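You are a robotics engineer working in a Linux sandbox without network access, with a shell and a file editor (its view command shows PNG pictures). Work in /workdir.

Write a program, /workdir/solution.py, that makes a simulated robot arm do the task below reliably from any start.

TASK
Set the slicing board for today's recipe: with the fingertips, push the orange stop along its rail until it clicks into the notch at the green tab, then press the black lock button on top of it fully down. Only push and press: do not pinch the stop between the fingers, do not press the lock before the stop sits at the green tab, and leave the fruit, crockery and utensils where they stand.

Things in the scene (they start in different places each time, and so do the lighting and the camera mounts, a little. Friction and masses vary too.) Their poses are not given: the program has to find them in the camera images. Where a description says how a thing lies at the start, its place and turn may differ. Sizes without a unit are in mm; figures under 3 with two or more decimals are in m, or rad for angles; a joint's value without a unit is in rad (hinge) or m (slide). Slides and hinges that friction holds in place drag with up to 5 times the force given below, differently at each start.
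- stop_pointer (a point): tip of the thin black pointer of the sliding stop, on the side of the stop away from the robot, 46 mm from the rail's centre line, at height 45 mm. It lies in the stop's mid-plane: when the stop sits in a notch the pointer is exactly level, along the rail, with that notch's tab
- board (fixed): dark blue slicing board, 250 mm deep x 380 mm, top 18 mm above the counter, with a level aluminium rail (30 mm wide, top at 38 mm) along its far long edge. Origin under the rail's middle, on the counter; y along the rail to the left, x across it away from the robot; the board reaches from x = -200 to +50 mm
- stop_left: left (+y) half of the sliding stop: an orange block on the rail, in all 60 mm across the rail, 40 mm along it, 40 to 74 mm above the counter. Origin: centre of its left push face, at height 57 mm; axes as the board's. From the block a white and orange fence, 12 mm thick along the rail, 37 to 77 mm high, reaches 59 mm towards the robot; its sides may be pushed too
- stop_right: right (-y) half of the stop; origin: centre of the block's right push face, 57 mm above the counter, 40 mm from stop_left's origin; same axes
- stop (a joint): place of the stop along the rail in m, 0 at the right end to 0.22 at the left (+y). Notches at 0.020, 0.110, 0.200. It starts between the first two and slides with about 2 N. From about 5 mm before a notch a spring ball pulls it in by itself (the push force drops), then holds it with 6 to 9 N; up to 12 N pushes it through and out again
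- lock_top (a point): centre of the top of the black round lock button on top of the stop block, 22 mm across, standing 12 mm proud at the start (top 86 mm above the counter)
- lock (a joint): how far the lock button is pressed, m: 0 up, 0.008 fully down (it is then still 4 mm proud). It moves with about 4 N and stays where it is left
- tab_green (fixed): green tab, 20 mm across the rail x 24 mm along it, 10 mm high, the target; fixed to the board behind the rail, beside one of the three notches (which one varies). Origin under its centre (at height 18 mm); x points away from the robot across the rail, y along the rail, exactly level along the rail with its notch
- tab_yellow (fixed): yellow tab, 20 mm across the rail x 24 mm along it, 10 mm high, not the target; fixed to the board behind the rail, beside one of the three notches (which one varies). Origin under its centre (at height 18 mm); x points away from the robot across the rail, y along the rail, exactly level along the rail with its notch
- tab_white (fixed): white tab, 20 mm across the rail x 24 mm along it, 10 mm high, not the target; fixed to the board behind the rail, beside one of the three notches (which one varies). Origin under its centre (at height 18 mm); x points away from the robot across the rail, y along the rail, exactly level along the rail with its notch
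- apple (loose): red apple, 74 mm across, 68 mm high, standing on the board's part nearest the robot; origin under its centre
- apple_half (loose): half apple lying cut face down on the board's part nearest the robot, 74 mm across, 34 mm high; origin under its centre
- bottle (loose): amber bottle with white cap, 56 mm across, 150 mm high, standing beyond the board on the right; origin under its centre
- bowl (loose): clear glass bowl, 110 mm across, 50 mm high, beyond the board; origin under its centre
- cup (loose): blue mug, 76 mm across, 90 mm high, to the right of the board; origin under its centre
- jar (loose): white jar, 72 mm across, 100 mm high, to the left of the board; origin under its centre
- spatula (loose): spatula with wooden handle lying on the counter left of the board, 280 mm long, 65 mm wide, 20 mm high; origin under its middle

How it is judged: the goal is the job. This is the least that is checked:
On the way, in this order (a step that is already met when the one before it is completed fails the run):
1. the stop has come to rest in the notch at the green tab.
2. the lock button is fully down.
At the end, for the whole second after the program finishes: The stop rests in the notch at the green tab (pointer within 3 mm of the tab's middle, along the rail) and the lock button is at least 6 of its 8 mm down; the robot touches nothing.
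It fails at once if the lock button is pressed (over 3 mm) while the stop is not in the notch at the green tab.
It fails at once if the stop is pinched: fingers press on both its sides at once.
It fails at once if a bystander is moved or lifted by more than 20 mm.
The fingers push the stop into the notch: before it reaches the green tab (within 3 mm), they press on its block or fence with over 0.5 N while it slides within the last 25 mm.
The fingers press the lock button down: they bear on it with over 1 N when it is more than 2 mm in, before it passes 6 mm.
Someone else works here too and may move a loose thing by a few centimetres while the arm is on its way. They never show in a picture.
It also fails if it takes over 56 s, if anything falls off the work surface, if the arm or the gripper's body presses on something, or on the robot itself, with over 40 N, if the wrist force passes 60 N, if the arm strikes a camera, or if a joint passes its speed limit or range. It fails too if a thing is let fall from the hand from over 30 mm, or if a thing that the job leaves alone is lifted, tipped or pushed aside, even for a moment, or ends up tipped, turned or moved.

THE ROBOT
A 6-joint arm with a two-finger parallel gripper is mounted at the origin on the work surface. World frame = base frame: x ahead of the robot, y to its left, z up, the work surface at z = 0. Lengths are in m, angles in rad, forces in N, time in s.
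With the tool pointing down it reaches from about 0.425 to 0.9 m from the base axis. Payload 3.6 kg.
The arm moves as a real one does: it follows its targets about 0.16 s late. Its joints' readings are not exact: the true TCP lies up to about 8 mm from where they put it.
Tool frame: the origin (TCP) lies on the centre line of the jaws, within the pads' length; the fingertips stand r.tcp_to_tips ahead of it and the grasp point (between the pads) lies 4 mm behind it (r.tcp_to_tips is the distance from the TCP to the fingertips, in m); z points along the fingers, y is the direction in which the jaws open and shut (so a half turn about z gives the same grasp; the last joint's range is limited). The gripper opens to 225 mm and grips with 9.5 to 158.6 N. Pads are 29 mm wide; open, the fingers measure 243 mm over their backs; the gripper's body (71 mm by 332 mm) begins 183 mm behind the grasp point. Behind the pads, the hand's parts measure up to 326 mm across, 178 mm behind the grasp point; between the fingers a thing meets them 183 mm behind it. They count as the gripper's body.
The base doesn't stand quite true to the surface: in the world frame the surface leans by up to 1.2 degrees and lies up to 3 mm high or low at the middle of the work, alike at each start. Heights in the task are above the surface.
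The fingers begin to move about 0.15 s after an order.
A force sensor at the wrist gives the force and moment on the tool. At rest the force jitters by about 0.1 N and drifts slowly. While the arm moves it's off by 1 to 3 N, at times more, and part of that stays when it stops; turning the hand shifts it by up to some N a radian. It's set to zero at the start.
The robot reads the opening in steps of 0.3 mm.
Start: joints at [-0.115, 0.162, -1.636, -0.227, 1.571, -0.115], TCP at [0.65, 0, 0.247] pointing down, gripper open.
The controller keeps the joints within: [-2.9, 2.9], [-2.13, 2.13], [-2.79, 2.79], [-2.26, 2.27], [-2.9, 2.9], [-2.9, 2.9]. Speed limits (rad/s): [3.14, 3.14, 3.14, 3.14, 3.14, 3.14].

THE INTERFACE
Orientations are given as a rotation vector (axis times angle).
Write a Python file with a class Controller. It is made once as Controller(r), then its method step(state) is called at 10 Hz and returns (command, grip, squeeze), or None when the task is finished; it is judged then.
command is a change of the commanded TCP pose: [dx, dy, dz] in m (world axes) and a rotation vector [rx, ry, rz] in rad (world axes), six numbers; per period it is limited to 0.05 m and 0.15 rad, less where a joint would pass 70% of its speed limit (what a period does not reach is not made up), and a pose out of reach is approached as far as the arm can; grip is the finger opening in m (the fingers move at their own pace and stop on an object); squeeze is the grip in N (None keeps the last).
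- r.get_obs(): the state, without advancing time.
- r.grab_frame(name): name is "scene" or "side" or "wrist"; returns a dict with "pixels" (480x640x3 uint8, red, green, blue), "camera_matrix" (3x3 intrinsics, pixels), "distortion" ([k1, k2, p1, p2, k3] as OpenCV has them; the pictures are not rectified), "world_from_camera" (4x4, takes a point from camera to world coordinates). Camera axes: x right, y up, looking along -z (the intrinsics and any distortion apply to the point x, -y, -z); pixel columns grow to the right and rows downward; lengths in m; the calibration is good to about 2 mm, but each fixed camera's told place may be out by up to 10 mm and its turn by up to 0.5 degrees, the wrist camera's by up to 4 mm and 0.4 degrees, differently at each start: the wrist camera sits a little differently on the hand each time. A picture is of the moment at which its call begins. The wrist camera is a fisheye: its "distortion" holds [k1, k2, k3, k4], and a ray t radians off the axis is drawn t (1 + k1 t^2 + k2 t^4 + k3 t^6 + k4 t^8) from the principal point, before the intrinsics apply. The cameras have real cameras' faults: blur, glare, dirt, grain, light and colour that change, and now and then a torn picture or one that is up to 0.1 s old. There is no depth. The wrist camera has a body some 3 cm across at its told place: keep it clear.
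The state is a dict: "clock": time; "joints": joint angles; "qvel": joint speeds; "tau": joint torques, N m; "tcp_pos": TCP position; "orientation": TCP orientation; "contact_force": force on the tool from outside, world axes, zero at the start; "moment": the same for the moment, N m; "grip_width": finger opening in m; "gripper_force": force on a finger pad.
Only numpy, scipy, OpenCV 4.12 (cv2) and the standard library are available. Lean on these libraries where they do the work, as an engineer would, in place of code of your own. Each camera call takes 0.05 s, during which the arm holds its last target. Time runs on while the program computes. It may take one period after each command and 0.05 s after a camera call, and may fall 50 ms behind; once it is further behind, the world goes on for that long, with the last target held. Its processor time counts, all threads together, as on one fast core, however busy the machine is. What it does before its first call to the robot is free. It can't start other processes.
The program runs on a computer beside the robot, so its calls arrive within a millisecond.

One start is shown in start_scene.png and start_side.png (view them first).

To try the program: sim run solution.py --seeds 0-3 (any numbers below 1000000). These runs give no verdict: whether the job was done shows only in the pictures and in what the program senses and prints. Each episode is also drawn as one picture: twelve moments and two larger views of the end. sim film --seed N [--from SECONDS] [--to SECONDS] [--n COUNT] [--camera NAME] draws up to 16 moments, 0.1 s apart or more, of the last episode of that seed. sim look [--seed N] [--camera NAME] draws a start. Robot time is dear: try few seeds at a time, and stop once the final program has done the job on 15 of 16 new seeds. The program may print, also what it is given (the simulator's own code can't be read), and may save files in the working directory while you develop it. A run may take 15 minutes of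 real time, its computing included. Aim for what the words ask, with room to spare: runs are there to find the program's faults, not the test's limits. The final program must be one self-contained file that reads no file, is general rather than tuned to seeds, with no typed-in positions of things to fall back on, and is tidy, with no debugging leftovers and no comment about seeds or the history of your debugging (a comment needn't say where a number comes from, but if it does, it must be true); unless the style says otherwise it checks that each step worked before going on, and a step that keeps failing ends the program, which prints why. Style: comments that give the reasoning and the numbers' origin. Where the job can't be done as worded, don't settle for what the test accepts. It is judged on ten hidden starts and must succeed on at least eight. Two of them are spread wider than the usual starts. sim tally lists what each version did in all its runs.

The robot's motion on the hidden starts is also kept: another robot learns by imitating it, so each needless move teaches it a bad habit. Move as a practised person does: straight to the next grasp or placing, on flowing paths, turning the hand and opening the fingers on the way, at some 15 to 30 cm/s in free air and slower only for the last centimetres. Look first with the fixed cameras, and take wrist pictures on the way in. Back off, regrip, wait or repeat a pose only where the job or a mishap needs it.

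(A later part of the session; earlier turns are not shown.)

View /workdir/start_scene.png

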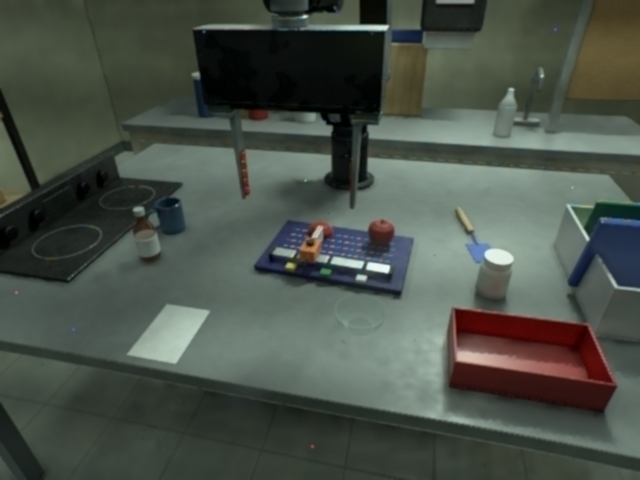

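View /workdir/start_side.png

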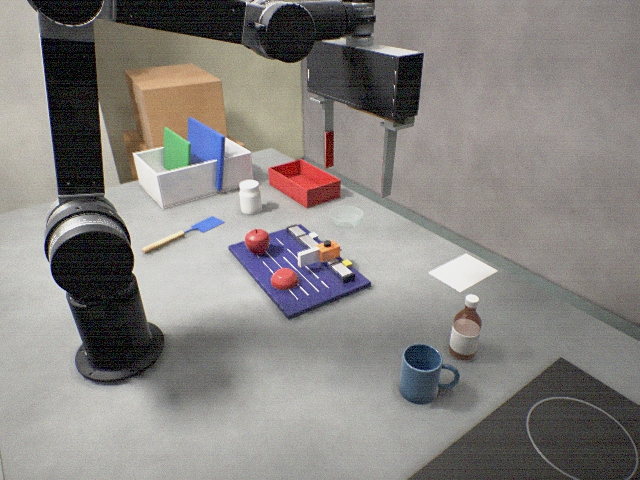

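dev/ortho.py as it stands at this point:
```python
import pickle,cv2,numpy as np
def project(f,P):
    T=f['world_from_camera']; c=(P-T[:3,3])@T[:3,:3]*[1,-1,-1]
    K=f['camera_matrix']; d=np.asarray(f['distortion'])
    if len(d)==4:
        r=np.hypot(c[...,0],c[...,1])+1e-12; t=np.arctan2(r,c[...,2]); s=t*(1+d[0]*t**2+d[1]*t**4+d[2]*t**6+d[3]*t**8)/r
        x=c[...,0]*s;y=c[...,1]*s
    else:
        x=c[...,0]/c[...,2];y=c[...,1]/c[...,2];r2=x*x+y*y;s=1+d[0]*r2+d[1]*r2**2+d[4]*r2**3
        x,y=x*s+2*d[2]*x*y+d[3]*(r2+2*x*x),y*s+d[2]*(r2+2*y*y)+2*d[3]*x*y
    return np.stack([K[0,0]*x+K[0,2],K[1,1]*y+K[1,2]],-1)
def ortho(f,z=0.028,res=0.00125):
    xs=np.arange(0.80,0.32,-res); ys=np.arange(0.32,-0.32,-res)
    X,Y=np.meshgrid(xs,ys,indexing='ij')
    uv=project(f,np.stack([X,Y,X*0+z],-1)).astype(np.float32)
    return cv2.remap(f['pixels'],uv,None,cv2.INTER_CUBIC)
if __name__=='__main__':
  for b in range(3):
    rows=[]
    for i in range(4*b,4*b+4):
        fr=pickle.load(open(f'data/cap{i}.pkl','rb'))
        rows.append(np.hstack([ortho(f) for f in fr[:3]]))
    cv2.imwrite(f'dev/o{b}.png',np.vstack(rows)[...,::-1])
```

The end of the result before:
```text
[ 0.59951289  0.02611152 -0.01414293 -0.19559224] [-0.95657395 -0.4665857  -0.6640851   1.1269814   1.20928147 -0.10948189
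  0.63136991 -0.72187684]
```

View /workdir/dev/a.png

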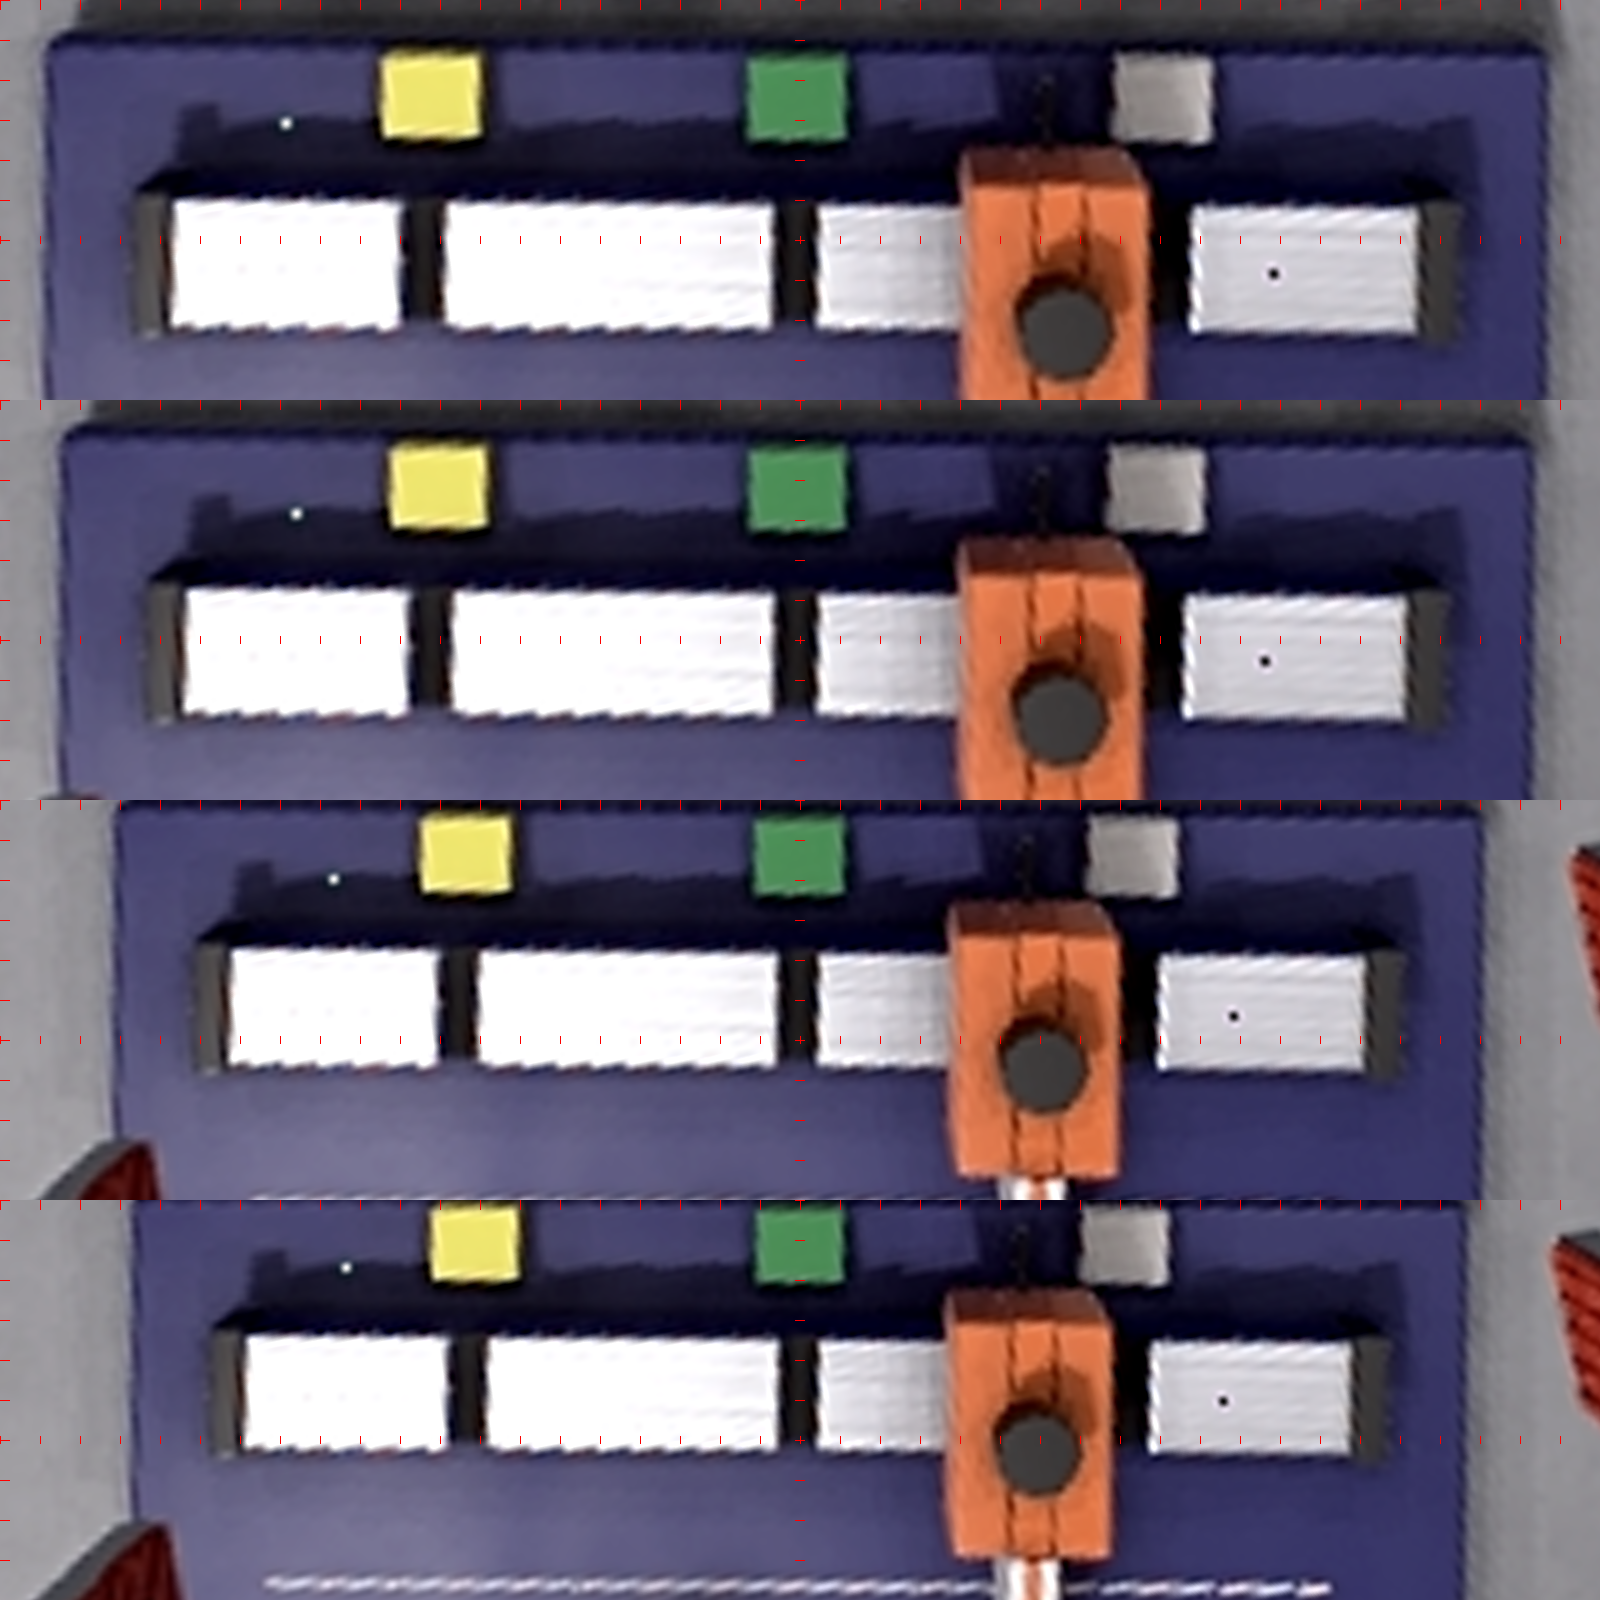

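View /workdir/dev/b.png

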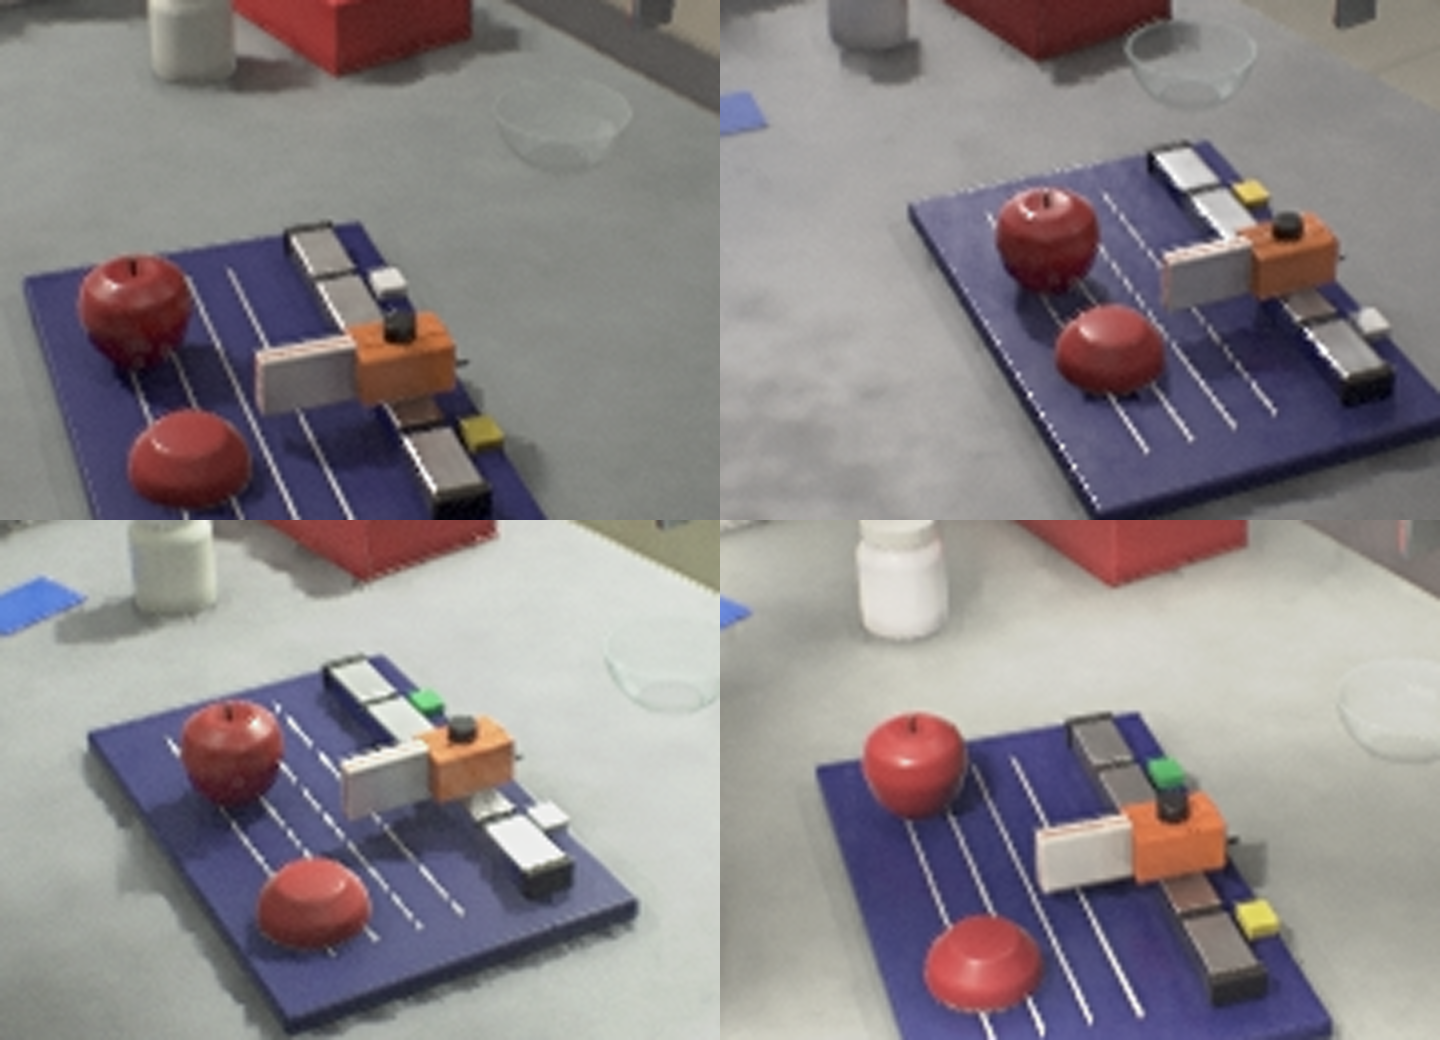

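```bash
cd /workdir; cat > dev/vision.py <<'E'
from collections import namedtuple

import cv2
import numpy as np
from scipy.optimize import least_squares
from scipy.spatial.transform import Rotation

cv2.setNumThreads(1)

# ---------------------------------------------------------------------------
# The board, in its own frame (m).  Sizes are the task's unless marked
# "measured", which means read off rectified wrist pictures.
# ---------------------------------------------------------------------------
NOTCHES = np.array([-0.09, 0.0, 0.09])  # joint values less the mid-travel 0.11
BOARD_NEAR, BOARD_FAR, BOARD_HALF, BOARD_TOP = -0.200, 0.050, 0.190, 0.018
RAIL_HALF, RAIL_TOP = 0.015, 0.038
RAIL_END, MARK_HALF = 0.152, 0.005      # measured: bare rail, black notch marks
TAB_X, TAB_TOP = 0.039, 0.028           # TAB_X measured
BLOCK_X, BLOCK_Y, BLOCK_BOTTOM, BLOCK_TOP = 0.030, 0.020, 0.040, 0.074
FENCE_NEAR, FENCE_HALF, FENCE_TOP = -0.089, 0.006, 0.077
BUTTON_R, BUTTON_TOP, BUTTON_TRAVEL = 0.011, 0.086, 0.008

# Weights on (R, G, B) that make the inner side of an edge the brighter one.
BLUE, PALE, GREEN, ORANGE = (-.5, -.5, 1), (.5, .5, 0), (0, 1, 0), (1, 0, -1)
NOT_ORANGE = (-1, 0, 0)


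class Pose(namedtuple("Pose", "origin rot stop")):
    """The board's place and turn in the world, and the stop's y on the rail."""

    def world(self, points):
        return self.rot.apply(points) + self.origin

    def local(self, points):
        return self.rot.apply(points - self.origin, inverse=True)

    def moved(self, d):
        """Changed by d: shift (3) and turn (3) in board axes, stop travel (1)."""
        return Pose(self.world(d[:3]), self.rot * Rotation.from_rotvec(d[3:6]),
                    self.stop + d[6])


Edges = namedtuple("Edges", "point outward colour on_stop hide_side drop")


def build_edges():
    """Points on the level edges of the board and stop that show in pictures.

    A top edge whose side face is turned to the camera has two edges close
    together.  It is either left out (hide_side), or, where top and side have
    one colour, replaced by the foot of that side, `drop` lower.
    """
    rows = []

    def line(a, b, z, outward, colour, count, on_stop=False, hide_side=False, drop=0.0):
        for k in (np.arange(count) + 0.5) / count:
            x, y = np.add(a, k * np.subtract(b, a))
            rows.append(((x, y, z), (*outward, 0), colour, on_stop, hide_side, drop))

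    for sign, x in ((1, BOARD_FAR), (-1, BOARD_NEAR)):
        line((x, -BOARD_HALF), (x, BOARD_HALF), BOARD_TOP, (sign, 0), BLUE, 20, drop=BOARD_TOP)
    for sign in (1, -1):
        y = sign * BOARD_HALF
        line((BOARD_NEAR, y), (BOARD_FAR, y), BOARD_TOP, (0, sign), BLUE, 14, drop=BOARD_TOP)
        ends = np.r_[-RAIL_END, np.add.outer(NOTCHES, [-MARK_HALF, MARK_HALF]).ravel(), RAIL_END]
        for y0, y1 in ends.reshape(-1, 2):
            x, y = sign * RAIL_HALF, y1 if sign > 0 else y0
            line((x, y0), (x, y1), RAIL_TOP, (sign, 0), PALE, 5)
            count = 3 if abs(y) == RAIL_END else 6
            line((-0.012, y), (0.012, y), RAIL_TOP, (0, sign), PALE, count)
        for notch in NOTCHES:
            x, y = TAB_X + sign * 0.010, notch + sign * 0.012
            line((x, notch - 0.009), (x, notch + 0.009), TAB_TOP, (sign, 0), GREEN, 3, hide_side=True)
            line((TAB_X - 0.008, y), (TAB_X + 0.008, y), TAB_TOP, (0, sign), GREEN, 3, hide_side=True)
        y = sign * BLOCK_Y
        line((-0.027, y), (0.027, y), BLOCK_TOP, (0, sign), ORANGE, 10, True,
             drop=BLOCK_TOP - BLOCK_BOTTOM)
        y = sign * FENCE_HALF
        line((FENCE_NEAR, y), (-0.035, y), FENCE_TOP, (0, sign), PALE, 6, True, hide_side=True)
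    for angle in np.linspace(0, 2 * np.pi, 20, endpoint=False):
        out = np.array([np.cos(angle), np.sin(angle)])
        line(BUTTON_R * out, BUTTON_R * out, BUTTON_TOP, out, NOT_ORANGE, 1, True,
             drop=BUTTON_TOP - BLOCK_TOP)
    return Edges(*map(np.array, zip(*rows)))


EDGES = build_edges()


def blocked(eye, points, low, high):
    """Which sight lines from eye to points pass through the box low..high."""
    ray = points - eye + 1e-12
    a, b = (np.asarray(low) - eye) / ray, (np.asarray(high) - eye) / ray
    enter, leave = np.minimum(a, b).max(axis=1), np.maximum(a, b).min(axis=1)
    return (enter < leave) & (enter < 1) & (leave > 0)


class View:
    """One picture, with the camera model and the hand's pose at that moment."""

    def __init__(self, frame, state):
        self.image = cv2.GaussianBlur(frame["pixels"].astype(np.float32), (0, 0), 0.7)
        self.matrix = np.asarray(frame["camera_matrix"], float)
        self.distortion = np.asarray(frame["distortion"], float)
        self.eye = frame["world_from_camera"][:3, 3]
        self.axes = frame["world_from_camera"][:3, :3] * [1, -1, -1]  # OpenCV's
        self.tcp = np.array(state["tcp_pos"])
        self.hand = Rotation.from_rotvec(state["orientation"])
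        self.opening = state["grip_width"]

    def project(self, points):
        cam = ((points - self.eye) @ self.axes).reshape(-1, 1, 3)
        model = cv2.fisheye if len(self.distortion) == 4 else cv2
        uv = model.projectPoints(cam, np.zeros(3), np.zeros(3), self.matrix, self.distortion)[0]
        return uv.reshape(*points.shape[:-1], 2)

    def sample(self, uv):
        """Colours at the pixel positions uv, of shape (rows, ..., 2)."""
        grid = uv.reshape(len(uv), -1, 2).astype(np.float32)
        colours = cv2.remap(self.image, grid, None, cv2.INTER_LINEAR,
                            borderMode=cv2.BORDER_REPLICATE)
        return colours.reshape(*uv.shape[:-1], 3)

    def sees(self, pose, points, on_stop):
        """Which board-frame points are hidden by neither the hand nor the stop."""
        world = pose.world(points)
        eye, pts = (self.hand.apply(p - self.tcp, inverse=True) for p in (self.eye, world))
        # Fingers and body, grown by some 5 mm for the error of the camera's mount.
        hidden = blocked(eye, pts, (-0.042, -0.17, -0.25), (0.042, 0.17, -0.175))
        inner, outer = self.opening / 2 - 0.004, self.opening / 2 + 0.015
        for y0, y1 in ((inner, outer), (-outer, -inner)):
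            hidden |= blocked(eye, pts, (-0.020, y0, -0.2), (0.020, y1, 0.013))
        eye, pts = (p - (0, pose.stop, 0) for p in (pose.local(self.eye), points))
        behind = blocked(eye, pts, (-0.034, -0.024, BLOCK_BOTTOM), (0.034, 0.024, 0.080))
        behind |= blocked(eye, pts, (FENCE_NEAR, -0.009, 0.037), (0, 0.009, FENCE_TOP))
        return ~(hidden | (behind & ~on_stop))


class EdgeMatch:
    """The model's visible edge points in one view, linearised about one pose."""

    def __init__(self, view, pose):
        self.view = view
        points = EDGES.point + np.outer(EDGES.on_stop, (0, pose.stop, 0))
        side_shows = np.sum((pose.local(view.eye) - points) * EDGES.outward, axis=1) > 0
        points[:, 2] -= side_shows * EDGES.drop
        keep = view.sees(pose, points, EDGES.on_stop) & ~(side_shows & EDGES.hide_side)
        points, outward = points[keep], EDGES.outward[keep]
        self.colour, self.on_stop = EDGES.colour[keep], EDGES.on_stop[keep]

        # Pixels per metre along each board axis, by a 0.1 mm difference.
        nudged = points + 1e-4 * np.vstack([np.zeros(3), np.eye(3)])[:, None]
        uv = view.project(pose.world(nudged.reshape(-1, 3))).reshape(4, -1, 2)
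        self.uv, slope = uv[0], (uv[1:] - uv[0]).transpose(1, 2, 0) / 1e-4
        along = np.einsum("nij,nj->ni", slope, np.cross((0, 0, 1), outward))
        self.along = along / np.linalg.norm(along, axis=1, keepdims=True)
        normal = self.along[:, ::-1] * (1, -1)
        self.normal = normal * np.sign(np.einsum("ni,nij,nj->n", normal, slope, outward))[:, None]
        # Pixel motion of each point with each of the seven numbers of Pose.moved.
        self.motion = np.concatenate([slope, np.cross(points[:, None], slope),
                                      slope[:, :, 1:2] * self.on_stop[:, None, None]], axis=2)

    def contrast(self, uv, gap):
        """Inner less outer colour at uv (points, places, 2), relative to brightness."""
        step = gap * self.normal[:, None]
        inner, outer = self.view.sample(uv - step), self.view.sample(uv + step)
        difference = np.einsum("npc,nc->np", inner - outer, self.colour)
        return difference, (inner + outer) @ np.full(3, 1 / 6, np.float32) + 20

    def best_of(self, changes):
        """The change of pose, of those offered, that lays most points on edges."""
        uv = self.uv[:, None] + (self.motion @ changes.T).transpose(0, 2, 1)
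        difference, brightness = self.contrast(uv, 2.0)
        return changes[np.tanh(4 * difference / brightness).sum(axis=0).argmax()]

    def offsets(self, reach):
        """Each point's distance in pixels to its edge, and whether it found one."""
        steps = np.arange(-reach, reach + 0.25, 0.5)
        uv = self.uv[:, None] + steps[:, None] * self.normal[:, None]
        difference, brightness = np.mean(
            [self.contrast(uv + k * self.along[:, None], 0.75) for k in (-1, 0, 1)], axis=0)
        mid = difference[:, 1:-1]
        peak = (mid >= difference[:, :-2]) & (mid > difference[:, 2:])
        # Of several edges in reach, the nearer is favoured.
        k = (peak * mid * np.exp(-(steps[1:-1] / reach) ** 2)).argmax(axis=1) + 1
        rows = np.arange(len(k))
        before, top, after = (difference[rows, k + j] for j in (-1, 0, 1))
        found = peak[rows, k - 1] & (top > 0.04 * brightness[rows, k])
        vertex = 0.5 * (after - before) / np.maximum(2 * top - before - after, 1e-6)
        return steps[k] + 0.5 * vertex, found


Fit = namedtuple("Fit", "pose board_share stop_share")


def fit_pose(view, pose, spread):
    """Refine a pose on the picture's edges; spread is how far it may be out.

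    The shares are those of the points that end within a pixel of an edge.
    """
    total = np.zeros(7)
    for reach in (6, 3, 2.5):
        match = EdgeMatch(view, pose)
        offset, found = match.offsets(reach)
        slope = np.einsum("ni,nij->nj", match.normal, match.motion) * spread
        # Unknowns in units of their spread, each with a weak pull to the first guess.
        a = np.vstack([slope[found], 0.3 * np.eye(7)])
        b = np.r_[offset[found], -0.3 * total]
        x = least_squares(lambda x: a @ x - b, np.zeros(7), jac=lambda x: a.copy(),
                          loss="cauchy", f_scale=reach / 5, max_nfev=12).x
        total += x
        pose = pose.moved(x * spread)
    good = found & (np.abs(offset - slope @ x) < 1)
    # A few points prove nothing, hence the floors under the counts.
    return Fit(pose, good[~match.on_stop].sum() / max((~match.on_stop).sum(), 60),
               good[match.on_stop].sum() / max(match.on_stop.sum(), 20))


def find_stop(view, pose):
    """The pose with the stop put where the picture shows most orange."""
    places = np.arange(-0.11, 0.111, 0.002)
    top = np.array([(x, y, BLOCK_TOP) for x in (-0.024, -0.017, 0.017, 0.024)
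                    for y in np.linspace(-0.018, 0.018, 7)])
    points = (top + np.outer(places, (0, 1, 0))[:, None]).reshape(-1, 3)
    r, g, b = view.sample(view.project(pose.world(points)).reshape(len(places), -1, 2)).T
    # Orange has R > G > B; the red fruit and pads and the yellow tab lack one step.
    orange = np.minimum(r - g, 2 * (g - b)).clip(0).mean(axis=0)
    weight = (orange - 0.8 * orange.max()).clip(0) + 1e-9
    return pose._replace(stop=np.average(places, weights=weight))


def grid(**axes):
    """All changes of pose made from the given values of x, y and yaw."""
    column = {"x": 0, "y": 1, "yaw": 5}
    values = np.stack(np.meshgrid(*axes.values()), axis=-1).reshape(-1, len(axes))
    changes = np.zeros((len(values), 7))
    changes[:, [column[name] for name in axes]] = values
    return changes


# A camera's told pose can misplace the board by some 25 mm.
WIDE_SEARCH = grid(x=np.linspace(-0.032, 0.032, 17), y=np.linspace(-0.032, 0.032, 17))
SPREAD = np.array([0.01, 0.01, 0.005, 0.01, 0.01, 0.03, 0.01])


def lock_on(view, pose):
    """Fit board and stop in a view, from a guess that is good to about 3 cm."""
    pose = find_stop(view, pose)
    pose = pose.moved(EdgeMatch(view, pose).best_of(WIDE_SEARCH))
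    pose = fit_pose(view, pose, SPREAD).pose
    return fit_pose(view, find_stop(view, pose), SPREAD)


class BoardFinder:
    """Finds the blue rectangle in top-down maps made from the fixed cameras."""

    CELL = 0.008

    def __init__(self):
        # The map covers all the counter on which the arm could reach the rail.
        self.xs, self.ys = np.arange(0.0, 1.15, self.CELL), np.arange(-0.6, 0.6, self.CELL)
        self.plane = np.stack(np.meshgrid(self.xs, self.ys, BOARD_TOP, indexing="ij"), -1)[:, :, 0]
        self.centre = np.array([(BOARD_NEAR + BOARD_FAR) / 2, 0, 0])
        self.half = 33
        offsets = self.CELL * np.arange(-self.half, self.half + 1)
        cells = np.stack(np.meshgrid(offsets, offsets, 0, indexing="ij"), -1).reshape(-1, 3)
        self.templates = []
        for yaw in np.radians(np.arange(-50, 51, 2.5)):
            rot = Rotation.from_euler("z", yaw)
            x, y, _ = np.abs(rot.apply(cells, inverse=True)).T
            outside = np.maximum(x - (BOARD_FAR - BOARD_NEAR) / 2, y - BOARD_HALF)
            # Blue inside the outline and not blue outside it, a band of each.
            template = -np.tanh(outside / self.CELL) * (np.abs(outside) < 0.04)
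            template /= np.abs(template).sum() / 2
            self.templates.append((rot, template.reshape(len(offsets), -1).astype(np.float32)))

    def find(self, views):
        blue = 0
        for view in views:
            colour = view.sample(view.project(self.plane)) + 10
            ratio = np.log(2 * colour[..., 2] / (colour[..., 0] + colour[..., 1]))
            # The median is the grey counter, which gives the colour of the light.
            blue = blue + np.clip((ratio - np.median(ratio)) / 0.25, 0, 1) / len(views)
        best = []
        for rot, template in self.templates:
            score = cv2.matchTemplate(blue.astype(np.float32), template, cv2.TM_CCORR)
            _, top, _, (j, i) = cv2.minMaxLoc(score)
            best.append((top, i, j, rot))
        _, i, j, rot = max(best, key=lambda entry: entry[0])
        centre = np.array([self.xs[i + self.half], self.ys[j + self.half], 0])
        return Pose(centre - rot.apply(self.centre), rot, 0.0)


def tab_greenness(view, pose):
    """How green each tab is, as log(G / R) or log(G / B), whichever is less.

    White and yellow come out near or below zero; a hidden tab gives NaN.
    """
    patch = np.array([(TAB_X + x, y, TAB_TOP) for x in (-0.004, 0, 0.004) for y in (-0.005, 0, 0.005)])
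    points = (patch + np.outer(NOTCHES, (0, 1, 0))[:, None]).reshape(-1, 3)
    seen = view.sees(pose, points, np.zeros(len(points), bool)).reshape(3, -1).all(axis=1)
    colours = view.sample(view.project(pose.world(points)).reshape(3, -1, 2))
    r, g, b = np.median(colours, axis=1).T + 5
    return np.where(seen, np.log(g / np.maximum(r, b)), np.nan)
E
cat > dev/tv.py <<'E'
import sys,pickle,time; sys.path.insert(0,'dev')
from vision import *
np.set_printoptions(precision=3,suppress=True,linewidth=160)
def draw(v,pose,sc=3,w=170,h=110):
    m=EdgeMatch(v,pose); o,f=m.offsets(2.5)
    c=v.project(pose.world(np.array([[-0.03,0,0.03]])))[0].astype(int)
    M=np.array([[sc,0,-sc*(c[0]-w/2)],[0,sc,-sc*(c[1]-h/2)]],float)
    im=cv2.warpAffine(v.image,M,(int(w*sc),int(h*sc)),flags=cv2.INTER_CUBIC).clip(0,255).astype(np.uint8)
    for p,oo,ff in zip(m.uv,o,f):
        q=M@np.r_[p,1]; cv2.circle(im,tuple(np.round(q).astype(int).tolist()),1,(0,255,0) if ff and abs(oo)<1 else (255,0,0),-1)
    return im
if __name__=='__main__':
  bf=BoardFinder(); rows=[]
  for i in range(12):
    fr=pickle.load(open(f'data/cap{i}.pkl','rb'))
    t=time.process_time()
    vs=[View(f,f['state']) for f in fr[:3]]
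    p0=bf.find(vs[:2]); t1=time.process_time()
    print(i,p0.origin,np.degrees(p0.rot.as_rotvec()),'t',round(t1-t,3)); ims=[]
    for v in vs:
        t=time.process_time(); F=lock_on(v,p0); t=time.process_time()-t
        print('   ',F.pose.origin*1000,np.degrees(F.pose.rot.as_rotvec()),'s %.1f  %.2f %.2f'%(F.pose.stop*1000,F.board_share,F.stop_share),tab_greenness(v,F.pose),'t %.3f'%t)
        ims.append(draw(v,F.pose) if v is not vs[2] else draw(v,F.pose,2,255,165))
    rows.append(np.hstack(ims))
  for b in range(3): cv2.imwrite(f'dev/o{b}.png',np.vstack(rows[4*b:4*b+4])[...,::-1])
E
OMP_NUM_THREADS=1 OPENBLAS_NUM_THREADS=1 python3 dev/tv.py
```

```text
0 [ 0.48  -0.079  0.   ] [  0.    0.  -17.5] t 0.061
    [453.689 -77.955 -11.275] [ -0.987  -0.234 -15.988] s -47.5  0.68 0.74 [ 0.004  0.246 -0.023] t 0.029
    [492.99  -58.43  -17.962] [ -0.328   0.148 -16.615] s -41.5  0.92 0.74 [-0.097    nan -0.016] t 0.022
    [476.364 -63.704   3.344] [  0.222  10.28  -15.714] s -43.6  0.89 0.05 [-0.136  0.472 -0.   ] t 0.018
1 [0.507 0.04  0.   ] [0. 0. 0.] t 0.041
    [501.185  50.96  -11.129] [-0.481 -1.733  2.706] s -40.9  0.77 0.85 [-0.002 -0.12   0.325] t 0.024
    [521.461  69.068 -22.632] [-0.932 -0.535  2.769] s -37.7  0.88 0.83 [-0.052    nan  0.134] t 0.022
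    [495.703  60.775  -2.191] [1.254 5.358 2.528] s -37.7  0.99 0.50 [-0.027 -0.241  0.585] t 0.020
2 [ 0.656 -0.051  0.   ] [  0.   0. -15.] t 0.035
    [627.667 -54.895 -21.582] [ -0.554  -0.852 -13.621] s -41.0  0.76 0.80 [ 0.016  0.289 -0.034] t 0.026
    [670.326 -29.958 -10.726] [ -0.137  -0.823 -13.821] s -36.0  0.95 0.83 [-0.021    nan -0.103] t 0.021
    [639.6   -50.146  -7.392] [ -0.998   0.865 -13.801] s -38.9  0.95 0.98 [-0.017  0.28  -0.133] t 0.022
3 [0.504 0.119 0.   ] [ 0.   0.  17.5] t 0.034
    [514.737 135.104 -10.634] [-0.652 -1.455 15.992] s -55.1  0.75 0.76 [0.204 0.002 0.012] t 0.024
    [529.291 164.677 -32.729] [-1.938 -1.077 14.092] s -65.0  0.70 0.85 [ 0.089    nan -0.032] t 0.025
    [497.223 146.149  -6.403] [ 0.572  5.025 15.66 ] s -56.8  0.92 0.90 [ 0.258 -0.001    nan] t 0.020
4 [0.616 0.069 0.   ] [  0.   0. -15.] t 0.037
    [611.478  77.015   2.834] [ -0.55    3.252 -14.153] s -28.3  0.45 0.72 [ 0.097  0.009 -0.022] t 0.025
    [632.904  98.513 -21.043] [ -0.293   0.01  -14.161] s -25.0  0.88 0.89 [0.433   nan   nan] t 0.022
    [616.798  86.955 -10.443] [ -0.039   1.535 -13.828] s -28.0  0.94 0.98 [ 0.479 -0.003 -0.138] t 0.021
5 [0.578 0.142 0.   ] [ 0.   0.  -7.5] t 0.033
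    [569.294 146.295  -4.501] [-0.792 -1.181 -7.219] s -48.1  0.79 0.76 [-0.092  0.297 -0.006] t 0.026
    [587.517 181.951 -16.333] [ 0.022 -0.375 -6.952] s -43.2  0.92 0.83 [-0.103    nan -0.002] t 0.023
    [569.375 159.213 -10.089] [ 0.347  0.917 -7.27 ] s -45.2  0.90 0.81 [-0.28   0.331 -0.084] t 0.022
6 [0.562 0.019 0.   ] [  0.   0. -10.] t 0.034
    [542.474  15.443 -11.535] [-1.014 -0.567 -9.231] s -44.1  0.76 0.78 [-0.027 -0.108  0.289] t 0.026
    [581.056  48.929 -23.566] [ 0.102 -0.045 -8.834] s -37.0  0.91 0.91 [0.001   nan 0.379] t 0.023
    [557.039  20.661  -7.411] [-0.242  1.081 -8.911] s -41.1  1.00 1.00 [-0.082 -0.012  0.406] t 0.020
7 [0.531 0.064 0.   ] [0. 0. 0.] t 0.038
    [530.866  59.157  -2.062] [ 0.149 -0.619 -4.115] s -58.2  0.59 0.54 [-0.018  0.101 -0.05 ] t 0.026
    [546.907  87.595 -15.155] [-0.259 -0.455 -4.229] s -54.1  0.90 0.83 [-0.034    nan -0.119] t 0.022
    [519.35   66.88   -3.199] [ 0.737  0.607 -4.245] s -56.6  0.89 1.00 [-0.019  0.404 -0.11 ] t 0.019
8 [0.552 0.103 0.   ] [ 0.   0.  17.5] t 0.035
    [518.784  94.361 -14.881] [8.483 1.109 9.776] s -82.2  0.17 0.30 [-0.005 -0.137 -0.419] t 0.028
    [546.152 105.734  24.285] [ 6.821  6.683 17.458] s -64.4  0.42 0.67 [-0.176    nan -0.071] t 0.029
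    [578.456 124.841  -7.256] [-0.08   1.93  10.273] s -40.7  0.98 1.00 [-0.06   0.561    nan] t 0.020
9 [0.538 0.021 0.   ] [ 0.  0. 10.] t 0.034
    [528.814  25.404 -11.52 ] [-0.675 -1.411  9.554] s -40.3  0.81 0.80 [ 0.234 -0.101 -0.008] t 0.025
    [546.372  50.854 -21.472] [ 0.011 -0.309  9.98 ] s -35.3  0.88 0.80 [ 0.438    nan -0.033] t 0.023
    [537.651  28.891  -6.844] [0.211 0.679 9.706] s -36.6  0.86 0.97 [ 0.327 -0.167 -0.031] t 0.021
10 [0.609 0.024 0.   ] [  0.    0.  -12.5] t 0.035
    [591.48   21.706 -15.791] [ -0.945  -1.045 -11.578] s -64.0  0.74 0.80 [-0.005  0.245  0.005] t 0.026
    [620.066  57.031 -16.457] [ -1.862   0.14  -12.738] s -69.9  0.85 0.83 [-0.015    nan -0.043] t 0.023
    [596.92   27.993  -9.806] [  0.285   0.912 -11.599] s -60.4  0.89 0.98 [-0.046  0.467 -0.035] t 0.021
11 [ 0.52  -0.043  0.   ] [  0.   0. -15.] t 0.04
    [494.285 -57.095 -10.078] [ -0.938  -0.914 -15.745] s -33.9  0.73 0.74 [-0.037 -0.049  0.133] t 0.024
    [522.442 -29.286  -6.358] [ -0.469  -0.18  -15.887] s -30.1  0.91 0.87 [-0.043    nan  0.47 ] t 0.022
    [498.542 -40.805  -3.586] [ -1.582   8.631 -15.195] s -33.2  0.97 0.45 [-0.     0.008  0.479] t 0.020
```

View /workdir/dev/o0.png

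View /workdir/dev/o1.png

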